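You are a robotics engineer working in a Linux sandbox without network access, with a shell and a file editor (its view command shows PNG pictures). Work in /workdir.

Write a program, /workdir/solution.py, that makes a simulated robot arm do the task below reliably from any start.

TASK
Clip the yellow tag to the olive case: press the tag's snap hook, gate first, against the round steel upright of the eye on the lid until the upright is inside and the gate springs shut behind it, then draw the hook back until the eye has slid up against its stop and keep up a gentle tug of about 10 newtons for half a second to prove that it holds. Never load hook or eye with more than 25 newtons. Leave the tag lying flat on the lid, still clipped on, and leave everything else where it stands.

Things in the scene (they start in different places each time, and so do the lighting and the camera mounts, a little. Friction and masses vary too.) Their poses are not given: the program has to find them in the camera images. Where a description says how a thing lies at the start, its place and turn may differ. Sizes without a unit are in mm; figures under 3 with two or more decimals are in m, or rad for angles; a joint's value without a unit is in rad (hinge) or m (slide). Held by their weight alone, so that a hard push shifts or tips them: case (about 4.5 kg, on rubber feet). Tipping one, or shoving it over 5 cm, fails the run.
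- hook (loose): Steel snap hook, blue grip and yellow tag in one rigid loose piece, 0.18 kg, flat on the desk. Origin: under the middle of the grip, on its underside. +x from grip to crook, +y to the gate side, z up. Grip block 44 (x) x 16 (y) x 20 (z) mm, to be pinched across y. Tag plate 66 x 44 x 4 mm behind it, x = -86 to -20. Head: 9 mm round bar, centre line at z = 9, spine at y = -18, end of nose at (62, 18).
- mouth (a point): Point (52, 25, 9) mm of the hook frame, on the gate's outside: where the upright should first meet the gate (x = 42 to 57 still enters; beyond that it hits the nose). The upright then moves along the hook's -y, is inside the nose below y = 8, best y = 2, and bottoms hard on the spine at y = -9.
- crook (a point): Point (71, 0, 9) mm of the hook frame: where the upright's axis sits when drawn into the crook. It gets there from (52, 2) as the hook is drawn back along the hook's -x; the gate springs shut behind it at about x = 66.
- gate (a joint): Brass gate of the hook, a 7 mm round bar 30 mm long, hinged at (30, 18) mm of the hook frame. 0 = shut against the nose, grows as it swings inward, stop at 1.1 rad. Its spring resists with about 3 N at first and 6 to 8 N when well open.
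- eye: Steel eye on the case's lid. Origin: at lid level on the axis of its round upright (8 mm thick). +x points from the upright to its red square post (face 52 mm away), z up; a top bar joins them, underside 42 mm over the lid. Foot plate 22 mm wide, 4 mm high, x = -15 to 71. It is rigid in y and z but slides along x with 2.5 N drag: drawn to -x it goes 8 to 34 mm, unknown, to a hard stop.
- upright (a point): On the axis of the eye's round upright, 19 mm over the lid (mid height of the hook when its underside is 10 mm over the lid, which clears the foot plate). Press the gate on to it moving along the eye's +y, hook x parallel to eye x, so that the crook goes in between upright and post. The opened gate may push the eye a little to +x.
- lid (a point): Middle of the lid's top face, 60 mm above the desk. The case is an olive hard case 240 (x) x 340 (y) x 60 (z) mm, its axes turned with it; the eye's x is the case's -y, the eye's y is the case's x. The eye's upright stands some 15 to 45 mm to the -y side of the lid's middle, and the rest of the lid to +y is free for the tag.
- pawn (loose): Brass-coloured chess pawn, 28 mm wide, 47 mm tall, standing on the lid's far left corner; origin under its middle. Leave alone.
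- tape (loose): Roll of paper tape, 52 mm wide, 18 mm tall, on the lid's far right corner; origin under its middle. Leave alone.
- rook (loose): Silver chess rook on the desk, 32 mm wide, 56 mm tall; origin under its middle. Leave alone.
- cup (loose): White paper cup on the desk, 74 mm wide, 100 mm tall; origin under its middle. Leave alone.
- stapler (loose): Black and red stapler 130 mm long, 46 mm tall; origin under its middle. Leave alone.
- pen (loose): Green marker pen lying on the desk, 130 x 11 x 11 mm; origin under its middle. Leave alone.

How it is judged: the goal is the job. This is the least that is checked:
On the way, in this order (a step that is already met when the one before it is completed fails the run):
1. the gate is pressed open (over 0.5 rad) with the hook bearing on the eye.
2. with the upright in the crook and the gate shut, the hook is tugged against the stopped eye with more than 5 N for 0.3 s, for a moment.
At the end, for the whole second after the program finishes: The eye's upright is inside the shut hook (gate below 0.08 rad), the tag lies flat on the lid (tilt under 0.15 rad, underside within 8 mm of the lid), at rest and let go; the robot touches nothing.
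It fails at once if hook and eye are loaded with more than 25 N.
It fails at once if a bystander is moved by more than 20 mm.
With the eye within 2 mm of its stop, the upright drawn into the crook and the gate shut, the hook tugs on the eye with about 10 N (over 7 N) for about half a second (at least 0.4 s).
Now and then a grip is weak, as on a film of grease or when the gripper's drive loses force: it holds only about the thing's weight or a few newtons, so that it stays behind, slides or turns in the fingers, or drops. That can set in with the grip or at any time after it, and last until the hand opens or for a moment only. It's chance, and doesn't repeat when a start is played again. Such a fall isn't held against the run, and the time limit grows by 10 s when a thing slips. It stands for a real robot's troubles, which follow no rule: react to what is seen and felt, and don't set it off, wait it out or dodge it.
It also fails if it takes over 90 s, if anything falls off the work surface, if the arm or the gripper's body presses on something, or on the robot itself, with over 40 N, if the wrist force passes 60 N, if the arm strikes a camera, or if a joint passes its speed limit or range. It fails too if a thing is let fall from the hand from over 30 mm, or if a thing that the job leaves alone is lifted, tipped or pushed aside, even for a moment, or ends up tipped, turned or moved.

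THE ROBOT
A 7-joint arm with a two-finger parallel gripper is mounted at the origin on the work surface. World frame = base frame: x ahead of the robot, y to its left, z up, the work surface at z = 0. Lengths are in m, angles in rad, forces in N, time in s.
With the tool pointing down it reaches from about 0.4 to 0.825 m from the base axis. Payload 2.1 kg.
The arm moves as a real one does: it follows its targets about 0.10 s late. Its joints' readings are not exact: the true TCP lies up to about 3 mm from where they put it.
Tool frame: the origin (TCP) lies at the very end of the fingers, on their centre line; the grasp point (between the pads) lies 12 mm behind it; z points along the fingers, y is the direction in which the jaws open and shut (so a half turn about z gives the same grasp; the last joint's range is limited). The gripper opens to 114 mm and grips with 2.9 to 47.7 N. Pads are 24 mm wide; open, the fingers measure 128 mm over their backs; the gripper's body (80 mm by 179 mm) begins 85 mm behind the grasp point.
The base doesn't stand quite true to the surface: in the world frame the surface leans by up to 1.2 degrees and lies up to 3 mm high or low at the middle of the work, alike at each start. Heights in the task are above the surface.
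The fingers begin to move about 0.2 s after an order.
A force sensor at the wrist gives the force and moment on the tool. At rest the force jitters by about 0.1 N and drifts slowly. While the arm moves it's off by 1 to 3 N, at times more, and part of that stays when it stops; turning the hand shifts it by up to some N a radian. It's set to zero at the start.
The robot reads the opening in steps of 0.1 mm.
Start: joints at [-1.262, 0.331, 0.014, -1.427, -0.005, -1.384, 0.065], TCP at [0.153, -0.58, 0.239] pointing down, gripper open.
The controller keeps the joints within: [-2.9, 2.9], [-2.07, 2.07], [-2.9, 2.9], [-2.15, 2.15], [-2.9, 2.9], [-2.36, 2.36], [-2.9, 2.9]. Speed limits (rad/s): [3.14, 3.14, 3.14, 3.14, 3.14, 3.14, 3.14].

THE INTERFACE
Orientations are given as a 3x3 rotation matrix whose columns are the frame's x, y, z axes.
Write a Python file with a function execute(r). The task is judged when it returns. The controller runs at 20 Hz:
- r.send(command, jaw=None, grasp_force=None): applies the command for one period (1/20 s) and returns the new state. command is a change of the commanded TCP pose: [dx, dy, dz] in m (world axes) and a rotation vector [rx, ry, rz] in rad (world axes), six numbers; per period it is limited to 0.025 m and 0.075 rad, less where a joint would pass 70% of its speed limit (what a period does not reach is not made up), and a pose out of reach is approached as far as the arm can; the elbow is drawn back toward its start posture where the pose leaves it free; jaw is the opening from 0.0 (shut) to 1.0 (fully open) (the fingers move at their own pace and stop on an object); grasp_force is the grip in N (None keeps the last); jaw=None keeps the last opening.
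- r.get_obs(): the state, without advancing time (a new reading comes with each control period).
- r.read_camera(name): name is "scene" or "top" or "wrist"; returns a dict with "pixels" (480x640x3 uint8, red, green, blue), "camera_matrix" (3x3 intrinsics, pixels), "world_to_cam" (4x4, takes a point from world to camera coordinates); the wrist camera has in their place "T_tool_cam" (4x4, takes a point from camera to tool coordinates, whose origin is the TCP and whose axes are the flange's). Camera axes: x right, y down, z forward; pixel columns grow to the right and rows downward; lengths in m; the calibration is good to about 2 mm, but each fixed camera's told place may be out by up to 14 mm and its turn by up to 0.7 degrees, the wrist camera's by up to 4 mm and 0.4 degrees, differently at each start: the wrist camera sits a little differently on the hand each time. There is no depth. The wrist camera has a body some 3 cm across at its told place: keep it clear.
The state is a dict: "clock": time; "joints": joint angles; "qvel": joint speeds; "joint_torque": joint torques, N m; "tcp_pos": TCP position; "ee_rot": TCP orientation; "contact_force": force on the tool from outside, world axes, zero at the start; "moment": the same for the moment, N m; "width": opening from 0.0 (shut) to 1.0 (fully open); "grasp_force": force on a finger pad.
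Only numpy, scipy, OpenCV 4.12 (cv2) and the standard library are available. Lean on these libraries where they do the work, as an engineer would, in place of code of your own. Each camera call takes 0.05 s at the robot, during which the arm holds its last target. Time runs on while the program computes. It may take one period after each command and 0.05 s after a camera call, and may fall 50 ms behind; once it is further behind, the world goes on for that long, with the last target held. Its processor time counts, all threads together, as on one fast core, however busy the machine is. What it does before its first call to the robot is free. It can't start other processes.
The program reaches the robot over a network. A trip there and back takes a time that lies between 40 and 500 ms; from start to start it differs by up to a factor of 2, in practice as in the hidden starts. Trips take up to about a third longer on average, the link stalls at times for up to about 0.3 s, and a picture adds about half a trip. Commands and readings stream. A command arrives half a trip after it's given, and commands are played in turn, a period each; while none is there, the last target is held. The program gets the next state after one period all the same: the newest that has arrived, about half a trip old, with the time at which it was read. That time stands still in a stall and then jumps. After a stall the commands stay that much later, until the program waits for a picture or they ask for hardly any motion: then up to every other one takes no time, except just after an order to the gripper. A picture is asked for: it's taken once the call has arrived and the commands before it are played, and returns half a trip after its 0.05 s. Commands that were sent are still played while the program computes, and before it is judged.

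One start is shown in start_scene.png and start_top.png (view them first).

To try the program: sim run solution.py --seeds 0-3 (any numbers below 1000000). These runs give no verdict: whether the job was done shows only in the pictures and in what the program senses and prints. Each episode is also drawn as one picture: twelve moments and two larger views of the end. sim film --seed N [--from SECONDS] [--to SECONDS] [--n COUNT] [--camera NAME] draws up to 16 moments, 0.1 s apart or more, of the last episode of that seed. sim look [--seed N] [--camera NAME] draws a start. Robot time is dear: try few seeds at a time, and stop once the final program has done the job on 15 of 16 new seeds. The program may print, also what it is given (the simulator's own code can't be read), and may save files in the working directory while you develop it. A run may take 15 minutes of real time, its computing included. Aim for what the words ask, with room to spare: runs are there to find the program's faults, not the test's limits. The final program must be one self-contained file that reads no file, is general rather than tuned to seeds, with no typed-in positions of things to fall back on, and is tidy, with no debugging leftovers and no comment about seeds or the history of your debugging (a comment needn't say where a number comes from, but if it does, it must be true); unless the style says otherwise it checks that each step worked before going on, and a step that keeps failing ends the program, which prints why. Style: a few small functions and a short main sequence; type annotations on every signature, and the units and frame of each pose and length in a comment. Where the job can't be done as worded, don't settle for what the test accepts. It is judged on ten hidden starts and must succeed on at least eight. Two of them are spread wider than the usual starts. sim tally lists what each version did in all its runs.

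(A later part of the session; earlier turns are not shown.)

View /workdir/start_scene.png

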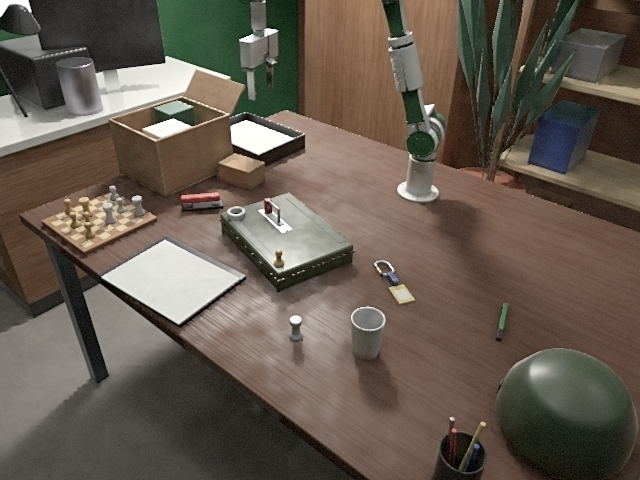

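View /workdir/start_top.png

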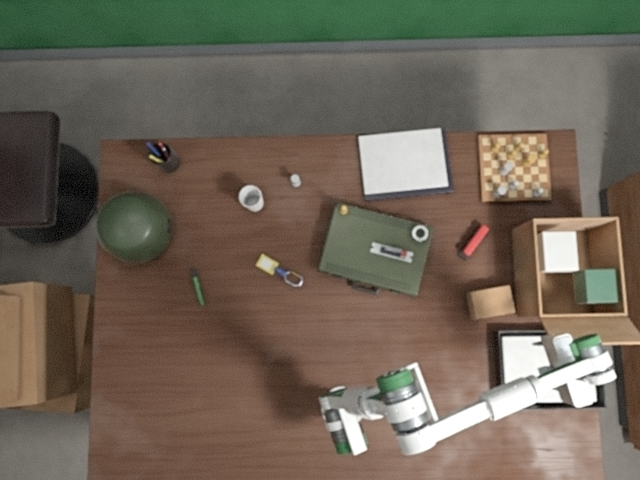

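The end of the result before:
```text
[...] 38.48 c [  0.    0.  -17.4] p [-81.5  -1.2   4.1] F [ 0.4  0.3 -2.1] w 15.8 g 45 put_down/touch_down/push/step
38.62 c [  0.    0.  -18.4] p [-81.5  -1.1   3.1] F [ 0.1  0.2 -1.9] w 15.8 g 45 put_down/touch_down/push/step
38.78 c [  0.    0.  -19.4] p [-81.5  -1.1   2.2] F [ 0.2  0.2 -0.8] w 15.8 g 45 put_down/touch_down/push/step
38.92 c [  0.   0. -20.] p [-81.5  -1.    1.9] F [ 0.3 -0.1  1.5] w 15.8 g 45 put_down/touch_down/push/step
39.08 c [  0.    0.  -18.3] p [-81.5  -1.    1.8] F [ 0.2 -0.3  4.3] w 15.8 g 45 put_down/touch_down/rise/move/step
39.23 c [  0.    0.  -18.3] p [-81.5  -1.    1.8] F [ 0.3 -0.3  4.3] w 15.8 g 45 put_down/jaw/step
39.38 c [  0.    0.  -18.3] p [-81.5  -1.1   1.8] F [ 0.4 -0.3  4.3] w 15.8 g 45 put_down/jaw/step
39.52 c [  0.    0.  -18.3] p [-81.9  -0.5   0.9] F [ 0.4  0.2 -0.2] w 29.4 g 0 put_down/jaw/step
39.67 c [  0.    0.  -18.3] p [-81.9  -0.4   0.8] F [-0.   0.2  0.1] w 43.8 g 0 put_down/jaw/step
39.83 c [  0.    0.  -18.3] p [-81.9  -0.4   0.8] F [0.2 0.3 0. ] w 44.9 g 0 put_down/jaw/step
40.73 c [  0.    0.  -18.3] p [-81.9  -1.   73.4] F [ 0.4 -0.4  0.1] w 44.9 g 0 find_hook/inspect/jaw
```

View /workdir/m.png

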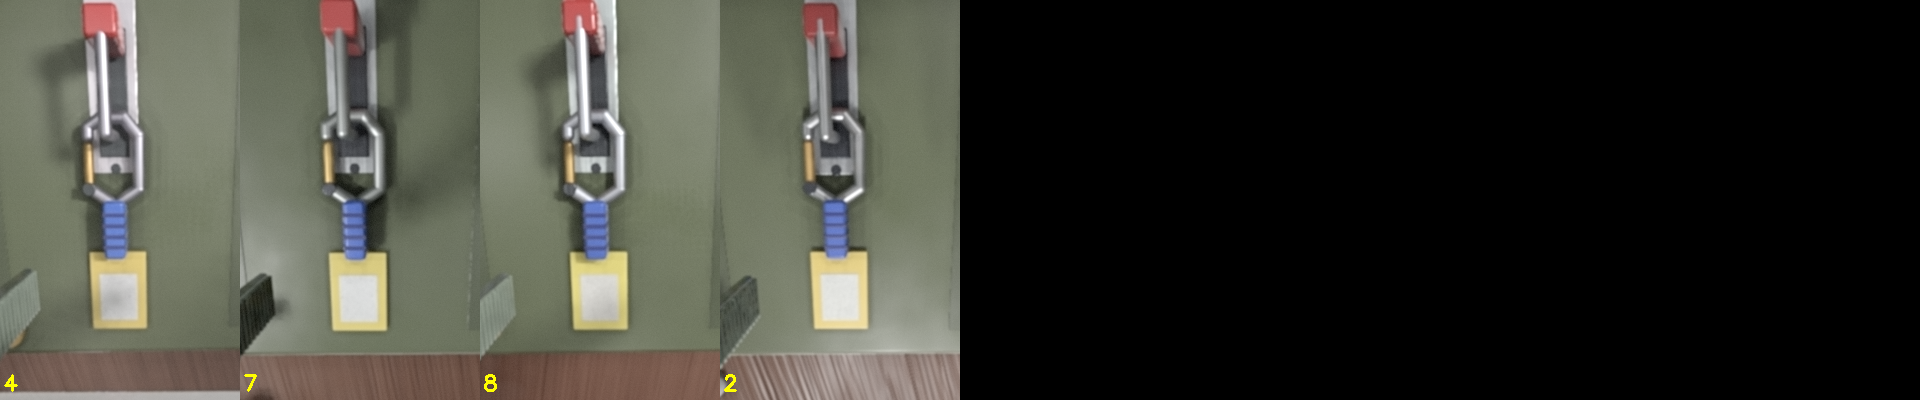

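```bash
cd /workdir; python3 an.py "fits(8);L,D,F=load(8);ids=[i for i,d in enumerate(D) if 'attempt' in d['who']];print(ids)
I=[]
for i in ids:
  im=draw(S,D[i],[([S.Part(*p) for p in f[2]],f[5]) for f in F if f[0]==i],2)[:860,450:750].copy();cv2.putText(im,'%d %.1f'%(i,D[i]['obs']['clock']),(3,850),0,.8,(0,255,255),2)
  if any(f[0]==i for f in F): I.append(im)
while len(I)%7:I.append(I[0]*0)
cv2.imwrite('m.png',np.vstack([np.hstack(I[i:i+7]) for i in range(0,len(I),7)]))
import itertools
for w,g in itertools.groupby(L,key=lambda x:'/'.join(x[2].replace('attempt/','').split('/')[:3])):
  g=list(g);print('%.1f %s %.1f'%(g[0][1]['clock'],w,len(g)/20),end=' | ')
print()
trace(8,['tug','put_down'],4)" | sed 's/c \[[^]]*\]//'
```

View /workdir/m.png

```text
 5   8.1 find_eye                     [ 545.7 -175.3   63.6    0.     0.   -80.6] d [-0.1  1.4  3.6  0.   0.  -0.6] [0.92, 0.95]
10  14.0 find_hook                    [ 475.1  346.3   -1.8    0.2    0.9 -128. ] d [-0.6 -1.7 -1.8  0.2  0.9  2. ] [1.0, 1.0, 0.73]
10  14.0 find_hook                    [ 475.   346.3   -1.1    0.     0.  -128. ] d [ 0.  -0.   0.7  0.   0.  -0. ] [1.0, 1.0, 0.8]
11  20.3 attempt/pick_up              [ 473.3  347.9   -1.4    0.     0.  -128.4] d [-0.2 -2.3  0.   0.   0.  -0.4] [0.99, 0.8, 0.0]
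12  21.2 attempt/pick_up/check_grasp  [ 473.2  347.8    8.4   -0.    -0.  -128.4] d [-0.  0.  0.  0.  0. -0.] [0.98, 0.81, 0.0]
15  24.5 attempt/carry/check_grasp    [448.9 133.2  85.6  -0.    0.  -80.5] d [-0.1 -0.2  0.   0.   0.   0.1] [0.95, 0.87, 0.0]
20  38.4 find_hook                    [ 497.1 -132.8   61.4   -0.1    0.1  -80.6] d [ 2.2 -0.1  1.4 -0.1  0.1 -0.6] [0.91, 1.0, 1.0]
20  38.4 find_hook                    [ 497.1 -132.8   61.5    0.     0.   -80.6] d [ 0.   0.   0.1  0.   0.  -0. ] [0.91, 1.0, 1.0]
20  38.4 track_eye                    [ 545.  -174.5   63.6    0.     0.   -80.6] d [-0.8 -0.6  0.   0.   0.   0. ] [0.94, 0.73]
21  44.7 attempt/pick_up              [ 499.2 -132.6   60.7    0.     0.   -80.4] d [0.1 2.1 0.  0.  0.  0.2] [0.18, 0.77, 0.98]
22  45.6 attempt/pick_up/check_grasp  [ 499.  -134.2   70.7    0.    -0.   -81.4] d [ 1.5 -0.5  0.   0.   0.  -0.9] [0.19, 0.77, 0.98]
24  47.0 attempt/clip/check_grasp     [ 492.2 -134.5   73.8    0.    -0.   -81.6] d [ 1.5 -0.5  0.   0.   0.  -0.9] [0.19, 0.8, 0.98]
24  47.0 attempt/clip/track_eye       [ 545.1 -175.    63.6    0.     0.   -80.6] d [ 0.5 -0.1  0.   0.   0.   0. ] [0.67, 0.65]
28  51.6 attempt/clip/check_grasp     [ 535.8 -127.5   73.5   -0.    -0.   -81.4] d [ 1.5 -0.5  0.   0.   0.  -0.8] [0.18, 0.74, 0.96]
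28  51.6 attempt/clip/track_eye       [ 547.4 -184.3   63.6    0.     0.   -80.6] d [-0.4  0.8  0.   0.   0.   0. ] [0.78, 0.57]
32  57.3 attempt/tug/check_grasp      [529.6 -80.6  74.2   0.1  -0.5 -81.1] d [ 1.5 -0.5  0.   0.   0.  -0.8] [0.19, 0.8, 0.98]
32  57.3 attempt/tug/track_eye        [ 540.6 -145.8   63.6    0.     0.   -80.6] d [ 0.9 -0.4  0.   0.   0.   0. ] [0.72, 0.62]
34  64.2 find_hook                    [529.8 -78.7  61.6   0.5   0.2 -80.2] d [ 1.6  0.2  1.6  0.5  0.2 -0.2] [0.91, 1.0, 1.0]
34  64.2 find_hook                    [529.8 -78.8  61.8   0.    0.  -80.3] d [ 0.  -0.1  0.2  0.   0.  -0.1] [0.91, 1.0, 1.0]
34  64.2 track_eye                    [ 540.5 -145.1   63.6    0.     0.   -80.6] d [0.2 0.3 0.  0.  0.  0. ] [0.81, 0.61]
35  69.8 attempt/pick_up              [531.7 -78.4  61.1   0.    0.  -80.4] d [ 0.   2.   0.   0.   0.  -0.1] [0.18, 0.77, 0.98]
36  70.7 attempt/pick_up/check_grasp  [531.6 -79.3  71.3   0.   -0.  -81.3] d [ 0.7 -0.3 -0.   0.   0.  -1. ] [0.18, 0.76, 0.96]
39  74.0 attempt/tug/check_grasp      [527.6 -82.2  74.7   0.1  -0.8 -81.8] d [ 5.  -0.6  0.   0.   0.  -0.8] [0.22, 0.8, 0.91]
44  80.4 find_hook                    [528.8 -79.8  62.1   0.4   0.1 -80.5] d [ 0.7 -1.   2.1  0.4  0.1 -0.5] [0.91, 1.0, 1.0]
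44  80.4 find_hook                    [528.8 -79.8  62.2   0.    0.  -80.5] d [ 0.  -0.1  0.1  0.   0.  -0. ] [0.91, 1.0, 1.0]
44  80.4 track_eye                    [ 540.8 -145.2   63.6    0.     0.   -80.6] d [0.2 0.3 0.  0.  0.  0. ] [0.8, 0.5]
45  86.1 attempt/pick_up              [530.9 -79.5  61.1   0.    0.  -80.4] d [0.  2.1 0.  0.  0.  0.1] [0.18, 0.81, 0.98]
46  87.0 attempt/pick_up/check_grasp  [530.9 -79.5  71.3   0.   -0.  -80.6] d [-0.1 -0.1 -0.   0.   0.  -0.2] [0.18, 0.79, 0.96]
47  90.2 attempt/tug/check_grasp      [528.6 -79.1  74.9   0.1  -0.9 -80.9] d [-0.  -0.1  0.  -0.   0.  -0.1] [0.18, 0.82, 0.96]
47  90.2 attempt/tug/track_eye        [ 540.4 -144.9   63.6    0.     0.   -80.6] d [-0.4 -0.4  0.   0.   0.   0. ] [0.76, 0.65]
49  97.9 find_hook                    [529.4 -79.6  61.6   0.7   0.2 -80.8] d [ 1.8 -0.3  1.6  0.7  0.2 -0.8] [0.91, 1.0, 1.0]
49  97.9 find_hook                    [529.3 -79.7  61.8   0.    0.  -80.8] d [ 0.  -0.1  0.2  0.   0.  -0. ] [0.91, 1.0, 1.0]
49  97.9 track_eye                    [ 540.5 -145.2   63.6    0.     0.   -80.6] d [-0.  -0.3  0.   0.   0.   0. ] [0.84, 0.54]
[11, 12, 13, 14, 15, 21, 22, 23, 24, 25, 26, 27, 28, 29, 30, 31, 32, 35, 36, 37, 38, 39, 45, 46, 47]
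0.0 look/rest/step 0.3 | 1.1 find_eye/tare/rest 0.3 | 1.4 find_eye/rise/move 0.7 | 2.0 find_eye/move/step 2.2 | 4.2 find_eye/inspect/jaw 0.1 | 4.3 find_eye/inspect/move 0.8 | 5.1 find_eye/inspect/look 0.8 | 6.4 find_eye/inspect/move 0.8 | 7.2 find_eye/inspect/look 0.3 | 8.4 find_hook/inspect/jaw 0.1 | 8.5 find_hook/inspect/move 2.5 | 11.0 find_hook/inspect/look 0.8 | 12.0 find_hook/inspect/move 0.8 | 12.8 find_hook/inspect/look 0.3 | 14.2 pick_up/jaw 0.1 | 14.3 pick_up/move/step 1.3 | 15.6 pick_up/tare/rest 0.4 | 16.0 pick_up/move/step 0.8 | 16.8 pick_up/touch_down/push 1.8 | 18.6 pick_up/touch_down/rise 0.3 | 18.9 pick_up/jaw 0.1 | 18.9 pick_up/jaw/step 0.8 | 19.7 pick_up/look/rest 0.3 | 20.4 pick_up/rise/move 0.3 | 20.7 pick_up/check_grasp/look 0.3 | 21.2 carry/rise/move 0.8 | 22.0 carry/bring/move 1.2 | 23.2 carry/check_grasp/look 0.7 | 24.6 carry/bring/move 2.4 | 26.9 put_down/rest/step 1.1 | 27.9 put_down/rise/move 0.1 | 28.1 put_down/touch_down/push 1.9 | 29.9 put_down/touch_down/rise 0.2 | 30.1 put_down/jaw 0.1 | 30.2 put_down/jaw/step 0.9 | 31.1 put_down/rise/move 0.8 | 31.9 find_hook/inspect/jaw 0.1 | 31.9 find_hook/inspect/move 3.5 | 35.5 find_hook/inspect/look 0.6 | 36.7 find_hook/inspect/move 0.8 | 37.4 find_hook/inspect/look 0.3 | 38.7 pick_up/jaw 0.1 | 38.7 pick_up/move/step 1.3 | 40.0 pick_up/tare/rest 0.6 | 40.6 pick_up/move/step 0.7 | 41.2 pick_up/touch_down/push 1.8 | 43.0 pick_up/touch_down/rise 0.2 | 43.3 pick_up/jaw 0.1 | 43.3 pick_up/jaw/step 0.8 | 44.1 pick_up/look/rest 0.3 | 44.8 pick_up/rise/move 0.3 | 45.1 pick_up/check_grasp/look 0.3 | 45.6 carry/bring/move 0.3 | 45.9 clip/tare/rest 0.4 | 46.3 clip/check_grasp/look 0.3 | 47.2 clip/bring/move 3.0 | 50.2 clip/check_grasp/look 0.5 | 51.7 tug/bring/move 0.4 | 52.1 tug/push/step 3.4 | 55.5 tug/move/step 0.3 | 55.9 tug/check_grasp/look 0.6 | 57.5 put_down/rest/step 0.3 | 57.8 put_down/rise/move 0.1 | 57.9 put_down/touch_down/push 1.2 | 59.2 put_down/touch_down/rise 0.2 | 59.4 put_down/jaw 0.1 | 59.4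 put_down/jaw/step 0.8 | 60.2 put_down/rise/move 0.8 | 61.0 find_hook/inspect/jaw 0.1 | 61.0 find_hook/inspect/move 0.7 | 61.7 find_hook/inspect/look 0.6 | 62.5 find_hook/inspect/move 0.8 | 63.3 find_hook/inspect/look 0.7 | 64.5 pick_up/jaw 0.1 | 64.5 pick_up/move/step 1.1 | 65.7 pick_up/tare/rest 0.3 | 66.0 pick_up/move/step 0.7 | 66.7 pick_up/touch_down/push 1.6 | 68.3 pick_up/touch_down/rise 0.2 | 68.5 pick_up/jaw 0.1 | 68.6 pick_up/jaw/step 0.7 | 69.3 pick_up/look/rest 0.3 | 69.8 pick_up/rise/move 0.3 | 70.1 pick_up/check_grasp/look 0.3 | 70.7 tug/bring/move 0.2 | 71.0 tug/push/step 1.5 | 72.5 tug/move/step 0.5 | 73.0 tug/check_grasp/look 0.5 | 74.1 put_down/rest/step 0.3 | 74.4 put_down/rise/move 0.1 | 74.5 put_down/touch_down/push 0.7 | 75.2 put_down/touch_down/rise 0.2 | 75.4 put_down/jaw 0.1 | 75.5 put_down/jaw/step 0.8 | 76.3 put_down/rise/move 0.8 | 77.0 find_hook/inspect/jaw 0.1 | 77.1 find_hook/inspect/move 0.7 | 77.7 find_hook/inspect/look 0.3 | 78.7 find_hook/inspect/move 0.8 | 79.5 find_hook/inspect/look 0.6 | 80.8 pick_up/jaw 0.1 | 80.8 pick_up/move/step 1.1 | 82.0 pick_up/tare/rest 0.3 | 82.3 pick_up/move/step 0.6 | 82.9 pick_up/touch_down/push 1.7 | 84.6 pick_up/touch_down/rise 0.2 | 84.9 pick_up/jaw 0.1 | 84.9 pick_up/jaw/step 0.7 | 85.6 pick_up/look/rest 0.3 | 86.2 pick_up/rise/move 0.3 | 86.5 pick_up/check_grasp/look 0.3 | 87.0 tug/bring/move 0.2 | 87.2 tug/push/step 1.4 | 88.7 tug/move/step 0.5 | 89.2 tug/check_grasp/look 0.9 | 90.4 tug/bring/move 0.2 | 90.6 put_down/rest/step 0.5 | 91.1 put_down/rise/move 0.1 | 91.2 put_down/touch_down/push 1.7 | 92.9 put_down/touch_down/rise 0.2 | 93.1 put_down/jaw 0.1 | 93.2 put_down/jaw/step 0.8 | 94.0 put_down/rise/move 0.8 | 94.7 find_hook/inspect/jaw 0.1 | 94.8 find_hook/inspect/move 0.7 | 95.4 find_hook/inspect/look 0.6 | 96.3 find_hook/inspect/move 0.8 | 97.0 find_hook/inspect/look 0.8 | 
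26.90  p [-49.2 -42.5  25.6] F [-1.4  0.8 -1.6] w 15.8 g 45 put_down/rest/step
27.10  p [-48.9 -39.6  17.9] F [-0.4  1.3 -1.6] w 15.8 g 45 put_down/rest/step
27.30  p [-50.2 -42.9  14.5] F [-1.2  1.3 -2.3] w 15.8 g 45 put_down/rest/step
27.50  p [-49.7 -41.8  13.6] F [-1.   1.2 -2. ] w 15.8 g 45 put_down/rest/step
27.70  p [-49.8 -42.1  13.1] F [-1.  1. -2.] w 15.8 g 45 put_down/rest/step
27.90  p [-49.9 -42.3  13.8] F [-1.   1.2 -2. ] w 15.8 g 45 put_down/rest/step
28.10  p [-50.  -42.4  14.2] F [-0.6  1.  -1.8] w 15.8 g 45 put_down/touch_down/push/step
28.30  p [-50.  -42.6  14.2] F [-0.7  1.1 -2. ] w 15.8 g 45 put_down/touch_down/push/step
28.50  p [-50.1 -42.6  13.3] F [-0.9  1.  -1.9] w 15.8 g 45 put_down/touch_down/push/step
28.70  p [-50.  -42.3  12.2] F [-0.8  1.1 -2.1] w 15.8 g 45 put_down/touch_down/push/step
28.90  p [-50.  -42.3  10. ] F [-0.7  1.1 -2.1] w 15.8 g 45 put_down/touch_down/push/step
29.10  p [-50.  -42.5   7.2] F [-1.1  1.  -2.1] w 15.8 g 45 put_down/touch_down/push/step
29.30  p [-50.  -42.5   4.9] F [-1.   1.3 -2.2] w 15.8 g 45 put_down/touch_down/push/step
29.50  p [-50.  -42.5   2.7] F [-0.6  0.8 -2. ] w 15.8 g 45 put_down/touch_down/push/step
29.70  p [-50.  -42.5   0.7] F [-1.3  1.1  0.6] w 15.8 g 45 put_down/touch_down/push/step
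29.90  p [-50.1 -42.5   0.5] F [-1.3 -0.   8.1] w 15.8 g 45 put_down/touch_down/rise/move/step
30.10  p [-50.1 -42.4   0.4] F [-2.7 -1.6 13.8] w 15.8 g 45 put_down/touch_down/rise/move/step
30.30  p [-50.1 -42.5   0.4] F [-2.  -1.1 12.8] w 15.8 g 45 put_down/jaw/step
30.50  p [-50.1 -42.5   0.5] F [-0.9  0.9  8.5] w 15.8 g 45 put_down/jaw/step
30.70  p [-50.5 -42.   -0.7] F [-1.2  1.1 -0.8] w 30.6 g 0 put_down/jaw/step
30.90  p [-50.2 -42.6  -0.7] F [-0.8  0.8 -0.3] w 44.7 g 0 put_down/jaw/step
31.10  p [-49.9 -42.5   0.1] F [-1.   1.1 -0.2] w 44.9 g 0 put_down/jaw/step
31.29  p [-49.9 -42.4   0.6] F [-1.   1.1 -0.2] w 44.9 g 0 put_down/rise/move/step
31.50  p [-50.4 -43.6   1.9] F [-1.   1.9 -0.9] w 44.9 g 0 put_down/rise/move/step
31.70  p [-50.3 -46.3  21.3] F [-0.9  1.  -0. ] w 44.9 g 0 put_down/rise/move/step
51.76  p [-50.5  -3.6  14. ] F [-0.1  0.3 -1.9] w 15.8 g 45 attempt/tug/bring/move/step
51.97  p [-50.7  -3.8  13.8] F [ 0.1 -0.1 -1.8] w 15.8 g 45 attempt/tug/bring/move/step
52.17  p [-54.4  -3.3  13.2] F [ 0.1  0.1 -1.9] w 15.8 g 45 attempt/tug/push/step
52.37  p [-57.3  -2.5  13.5] F [-0.  0. -2.] w 15.8 g 45 attempt/tug/push/step
52.57  p [-62.1  -2.   14. ] F [ 1.   0.5 -2.1] w 15.8 g 45 attempt/tug/push/step
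52.77  p [-62.9  -2.8  14.6] F [ 2.2  0.5 -2. ] w 15.8 g 45 attempt/tug/push/step
52.97  p [-67.2  -3.1  14.8] F [ 3.3  0.7 -1.5] w 15.8 g 45 attempt/tug/push/step
53.17  p [-73.6  -2.6  14.2] F [ 3.2 -0.1 -2. ] w 15.8 g 45 attempt/tug/push/step
53.36  p [-77.8  -2.2  14. ] F [ 2.6 -0.3 -2. ] w 15.8 g 45 attempt/tug/push/step
53.56  p [-81.5  -2.   14. ] F [ 3.  -0.5 -2. ] w 15.8 g 45 attempt/tug/push/step
53.77  p [-85.2  -1.9  14. ] F [ 2.9 -0.3 -2. ] w 15.8 g 45 attempt/tug/push/step
53.96  p [-88.5  -1.8  14.1] F [ 2.9 -0.6 -2.3] w 15.8 g 45 attempt/tug/push/step
54.17  p [-92.   -1.7  14.1] F [ 3.1 -0.4 -1.8] w 15.8 g 45 attempt/tug/push/step
54.37  p [-95.3  -1.8  14.1] F [ 2.4 -0.4 -2.4] w 15.8 g 45 attempt/tug/push/step
54.57  p [-98.7  -1.7  14.1] F [ 2.7 -0.6 -2.3] w 15.8 g 45 attempt/tug/push/step
54.77  p [-102.2   -1.7   14.1] F [ 2.6 -0.5 -2.7] w 15.8 g 45 attempt/tug/push/step
54.97  p [-102.5   -1.6   14.4] F [ 7.4  0.  -4. ] w 15.8 g 45 attempt/tug/push/step
55.17  p [-102.6   -2.    14.5] F [ 8.9  0.2 -3.6] w 15.8 g 45 attempt/tug/push/step
55.37  p [-102.6   -2.1   14.6] F [ 9.6  0.3 -3.9] w 15.8 g 45 attempt/tug/push/step
55.57  p [-102.6   -2.1   14.6] F [ 9.7  0.1 -3.6] w 15.8 g 45 attempt/tug/move/step
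55.77  p [-102.6   -2.2   14.6] F [ 8.3  0.5 -3.2] w 15.8 g 45 attempt/tug/move/step
55.97  p [-102.1   -2.8   14.6] F [ 2.4  0.2 -1.2] w 15.8 g 45 attempt/tug/check_grasp/look/rest/step
56.17  p [-102.1   -1.6   15. ] F [ 1.6  0.2 -1.9] w 15.8 g 45 attempt/tug/check_grasp/look/rest/step
56.37  p [-102.    -0.7   14.7] F [ 1.2  0.2 -1.7] w 15.8 g 45 attempt/tug/check_grasp/look/rest/step
57.58  p [-97.6  -2.   14.6] F [ 0.1  0.1 -2.3] w 15.8 g 45 put_down/rest/step
57.78  p [-97.5  -2.1  14.6] F [-0.1  0.3 -1.9] w 15.8 g 45 put_down/rise/move/step
57.98  p [-97.2  -2.1  14.6] F [ 0.2  0.2 -2.3] w 15.8 g 45 put_down/touch_down/push/step
58.18  p [-96.9  -1.8  14. ] F [ 0.2  0.2 -2.2] w 15.8 g 45 put_down/touch_down/push/step
58.38  p [-96.7  -1.1  13.1] F [-0.3  0.4 -2.3] w 15.8 g 45 put_down/touch_down/push/step
58.58  p [-96.8  -0.4  12. ] F [ 0.1  0.1 -1.6] w 15.8 g 45 put_down/touch_down/push/step
58.78  p [-97.4  -1.4   9.9] F [ 0.3  0.5 -2. ] w 15.8 g 45 put_down/touch_down/push/step
58.98  p [-97.5  -1.5   8.6] F [-0.4  0.4 -0.1] w 15.8 g 45 put_down/touch_down/push/step
59.18  p [-97.6  -1.4   7.9] F [-0.5 -0.3  2.6] w 15.8 g 45 put_down/touch_down/rise/move/step
59.38  p [-97.6  -1.8   7.6] F [-0.6 -0.2  3.8] w 15.8 g 45 put_down/jaw
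59.58  p [-97.6  -1.8   7.6] F [-0.1 -0.3  3.4] w 15.8 g 45 put_down/jaw/step
59.78  p [-99.4  -2.6   6.8] F [ 1.2 -0.2  0. ] w 27.2 g 0 put_down/jaw/step
59.98  p [-98.3  -2.5   6.9] F [-0.2  0.  -0.3] w 44.4 g 0 put_down/jaw/step
60.18  p [-97.6  -2.8   7. ] F [ 0.2  0.3 -0.1] w 44.9 g 0 put_down/jaw/step
60.38  p [-97.5  -3.1   7. ] F [-0.1  0.3 -0.3] w 44.9 g 0 put_down/rise/move/step
60.58  p [-97.6  -3.6  18.6] F [ 0.1  0.5 -0.5] w 44.9 g 0 put_down/rise/move/step
60.78  p [-97.5  -2.3  49.4] F [-0.3  0.5  0. ] w 44.9 g 0 put_down/rise/move/step
70.80  p [-97.9   0.3  11.7] F [ 0.1 -0.  -1.9] w 15.9 g 20 attempt/tug/bring/move/step
71.00  p [-98.   -0.2  13.2] F [ 0.1  0.1 -2.1] w 15.9 g 20 attempt/tug/push/step
71.20  p [-97.5  -0.5  15. ] F [-0.1  0.2 -1.9] w 15.9 g 20 attempt/tug/push/step
71.40  p [-100.6   -1.6   14.9] F [ 1.2  0.6 -2.1] w 15.9 g 20 attempt/tug/push/step
71.60  p [-104.2   -2.4   14.5] F [ 1.4  0.6 -2.1] w 15.8 g 45 attempt/tug/push/step
71.80  p [-104.4   -3.9   14.8] F [ 3.9  0.1 -2.3] w 15.8 g 45 attempt/tug/push/step
71.99  p [-104.8   -3.9   14.8] F [ 8.9  0.8 -3.9] w 15.8 g 45 attempt/tug/push/step
72.20  p [-104.9   -4.    15. ] F [10.7  0.7 -4. ] w 15.8 g 45 attempt/tug/push/step
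72.40  p [-104.9   -4.    15. ] F [10.8  0.8 -3.8] w 15.8 g 45 attempt/tug/push/step
72.60  p [-104.9   -4.    15. ] F [10.3  1.1 -3.7] w 15.8 g 45 attempt/tug/move/step
72.80  p [-104.7   -4.2   15. ] F [ 6.6  1.3 -3.2] w 15.8 g 45 attempt/tug/move/step
73.00  p [-104.3   -5.    14.9] F [ 1.7  0.1 -1.6] w 15.8 g 45 attempt/tug/check_grasp/look/rest/step
73.20  p [-104.3   -3.8   15.2] F [ 1.3  0.2 -1.8] w 15.8 g 45 attempt/tug/check_grasp/look/rest/step
74.08  p [-100.1   -3.9   15. ] F [ 0.1  0.2 -1.8] w 15.8 g 45 put_down/rest/step
74.28  p [-100.    -3.9   15. ] F [-0.1  0.1 -1.9] w 15.8 g 45 put_down/rest/step
74.48  p [-99.9  -3.9  15. ] F [-0.1  0.5 -2. ] w 15.8 g 45 put_down/rise/move/step
74.68  p [-99.7  -3.4  14.5] F [-0.   0.5 -2.1] w 15.8 g 45 put_down/touch_down/push/step
74.88  p [-99.5  -2.6  13.6] F [ 0.2  0.3 -2.4] w 15.8 g 45 put_down/touch_down/push/step
75.08  p [-99.2  -2.1  12.4] F [-0.4 -0.1  1.7] w 15.8 g 45 put_down/touch_down/push/step
75.28  p [-99.4  -2.6  11.1] F [-1.3 -0.2  5.8] w 15.8 g 45 put_down/touch_down/rise/move/step
75.48  p [-99.4  -2.5  10.9] F [-1.6 -0.1  6.8] w 15.8 g 45 put_down/jaw/step
75.62  p [-99.4  -2.7  10.9] F [-1.4  0.2  6.5] w 15.8 g 45 put_down/jaw/step
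75.88  p [-100.2   -6.2   10.3] F [0.1 0.1 0.5] w 33.7 g 0 put_down/jaw/step
76.08  p [-99.3  -4.7  10.2] F [-0.   0.1 -0.2] w 44.8 g 0 put_down/jaw/step
76.28  p [-99.   -4.1  10.9] F [ 0.1  0.  -0.2] w 44.9 g 0 put_down/rise/move/step
76.48  p [-99.6  -4.7  11.9] F [-0.1  0.4 -0.4] w 44.9 g 0 put_down/rise/move/step
76.68  p [-99.8  -7.   28.7] F [-0.  -0.2 -0.9] w 44.9 g 0 put_down/rise/move/step
76.88  p [-98.9  -4.3  61. ] F [ 0.  -0.5  0.5] w 44.9 g 0 put_down/rise/move/step
87.20  p [-96.9  -1.   11.7] F [ 0.1  0.2 -2.1] w 15.8 g 45 attempt/tug/bring/move/step
87.40  p [-97.1  -1.8  13.5] F [ 0.   0.3 -1.8] w 15.8 g 45 attempt/tug/push/step
87.60  p [-98.7  -1.   14.9] F [ 0.3  0.1 -2.2] w 15.8 g 45 attempt/tug/push/step
87.80  p [-102.    -0.8   15.4] F [ 1.3  0.3 -2.3] w 15.8 g 45 attempt/tug/push/step
88.00  p [-102.1   -2.7   15.3] F [ 2.4  0.8 -1.8] w 15.8 g 45 attempt/tug/push/step
88.20  p [-102.5   -3.2   15.2] F [ 9.6  1.  -3.7] w 15.8 g 45 attempt/tug/push/step
88.40  p [-102.6   -3.2   15.3] F [10.8  1.2 -4.3] w 15.8 g 45 attempt/tug/push/step
88.60  p [-102.6   -3.2   15.3] F [10.9  1.4 -3.8] w 15.8 g 45 attempt/tug/push/step
88.80  p [-102.6   -3.3   15.3] F [10.7  1.5 -4.2] w 15.8 g 45 attempt/tug/move/step
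89.00  p [-102.4   -3.6   15.3] F [ 6.7  1.8 -2.7] w 15.8 g 45 attempt/tug/move/step
89.20  p [-102.    -4.4   15.2] F [ 1.6  0.  -1.9] w 15.8 g 45 attempt/tug/check_grasp/look/rest/step
89.31  p [-102.    -3.6   15.5] F [ 1.7 -0.3 -1.9] w 15.8 g 45 attempt/tug/check_grasp/look/rest/step
89.60  p [-101.3   -2.6   15.2] F [-0.1 -0.1 -2.3] w 15.8 g 45 attempt/tug/check_grasp/look/rest/step
89.80  p [-99.1  -2.9  15.2] F [ 0.   0.3 -2.3] w 15.8 g 45 attempt/tug/check_grasp/look/rest/step
90.00  p [-98.1  -3.1  15.3] F [ 0.1  0.  -2. ] w 15.8 g 45 attempt/tug/check_grasp/look/rest/step
90.53  p [-97.6  -3.1  15.4] F [ 0.1  0.3 -2. ] w 15.8 g 45 attempt/tug/bring/move/step
90.73  p [-97.   -2.2  14.5] F [-0.2  0.2 -2.3] w 15.8 g 45 put_down/rest/step
90.92  p [-95.5  -2.7  14.1] F [-0.3  0.5 -1.9] w 15.8 g 45 put_down/rest/step
91.13  p [-96.1  -2.5  14.1] F [ 0.2  0.3 -2. ] w 15.8 g 45 put_down/rise/move/step
91.33  p [-96.3  -2.4  14.1] F [ 0.2  0.2 -2. ] w 15.8 g 45 put_down/touch_down/push/step
91.53  p [-96.3  -2.1  13.6] F [ 0.1  0.1 -1.9] w 15.8 g 45 put_down/touch_down/push/step
91.73  p [-96.1  -0.8  12.3] F [ 0.2  0.4 -2. ] w 15.8 g 45 put_down/touch_down/push/step
91.93  p [-96.6  -1.2   9.8] F [-0.  -0.1 -1.6] w 15.8 g 45 put_down/touch_down/push/step
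92.13  p [-96.9  -1.9   7.2] F [ 0.4  0.2 -1.8] w 15.8 g 45 put_down/touch_down/push/step
92.33  p [-97.1  -2.1   5. ] F [-0.   0.  -1.8] w 15.8 g 45 put_down/touch_down/push/step
92.53  p [-97.2  -2.1   3. ] F [-0.2  0.1 -2.2] w 15.8 g 45 put_down/touch_down/push/step
92.73  p [-97.2  -2.1   0.9] F [ 0.4 -0.1 -1.8] w 15.8 g 45 put_down/touch_down/push/step
92.93  p [-97.3  -2.1   0.4] F [-0.4 -0.2  5.5] w 15.8 g 45 put_down/touch_down/rise/move/step
93.13  p [-97.3  -2.1   0.4] F [-0.7 -1.   8.5] w 15.8 g 45 put_down/jaw
93.33  p [-97.3  -2.1   0.4] F [-0.3  0.   7.9] w 15.8 g 45 put_down/jaw/step
93.53  p [-97.2  -1.6  -0.4] F [ 0.4  0.8 -0.6] w 27.3 g 0 put_down/jaw/step
93.73  p [-97.4  -2.3  -0.4] F [-0.1 -0.2 -0.3] w 44.4 g 0 put_down/jaw/step
93.93  p [-97.3  -2.4  -0.3] F [0.3 0.3 0.1] w 44.9 g 0 put_down/jaw/step
94.13  p [-97.1  -2.7  -0.3] F [ 0.1  0.  -0.2] w 44.9 g 0 put_down/rise/move/step
94.33  p [-97.8  -4.7  10.7] F [ 0.   0.2 -1. ] w 44.9 g 0 put_down/rise/move/step
94.53  p [-97.1  -2.7  41.6] F [-0.1  0.6 -0.4] w 44.9 g 0 put_down/rise/move/step
```

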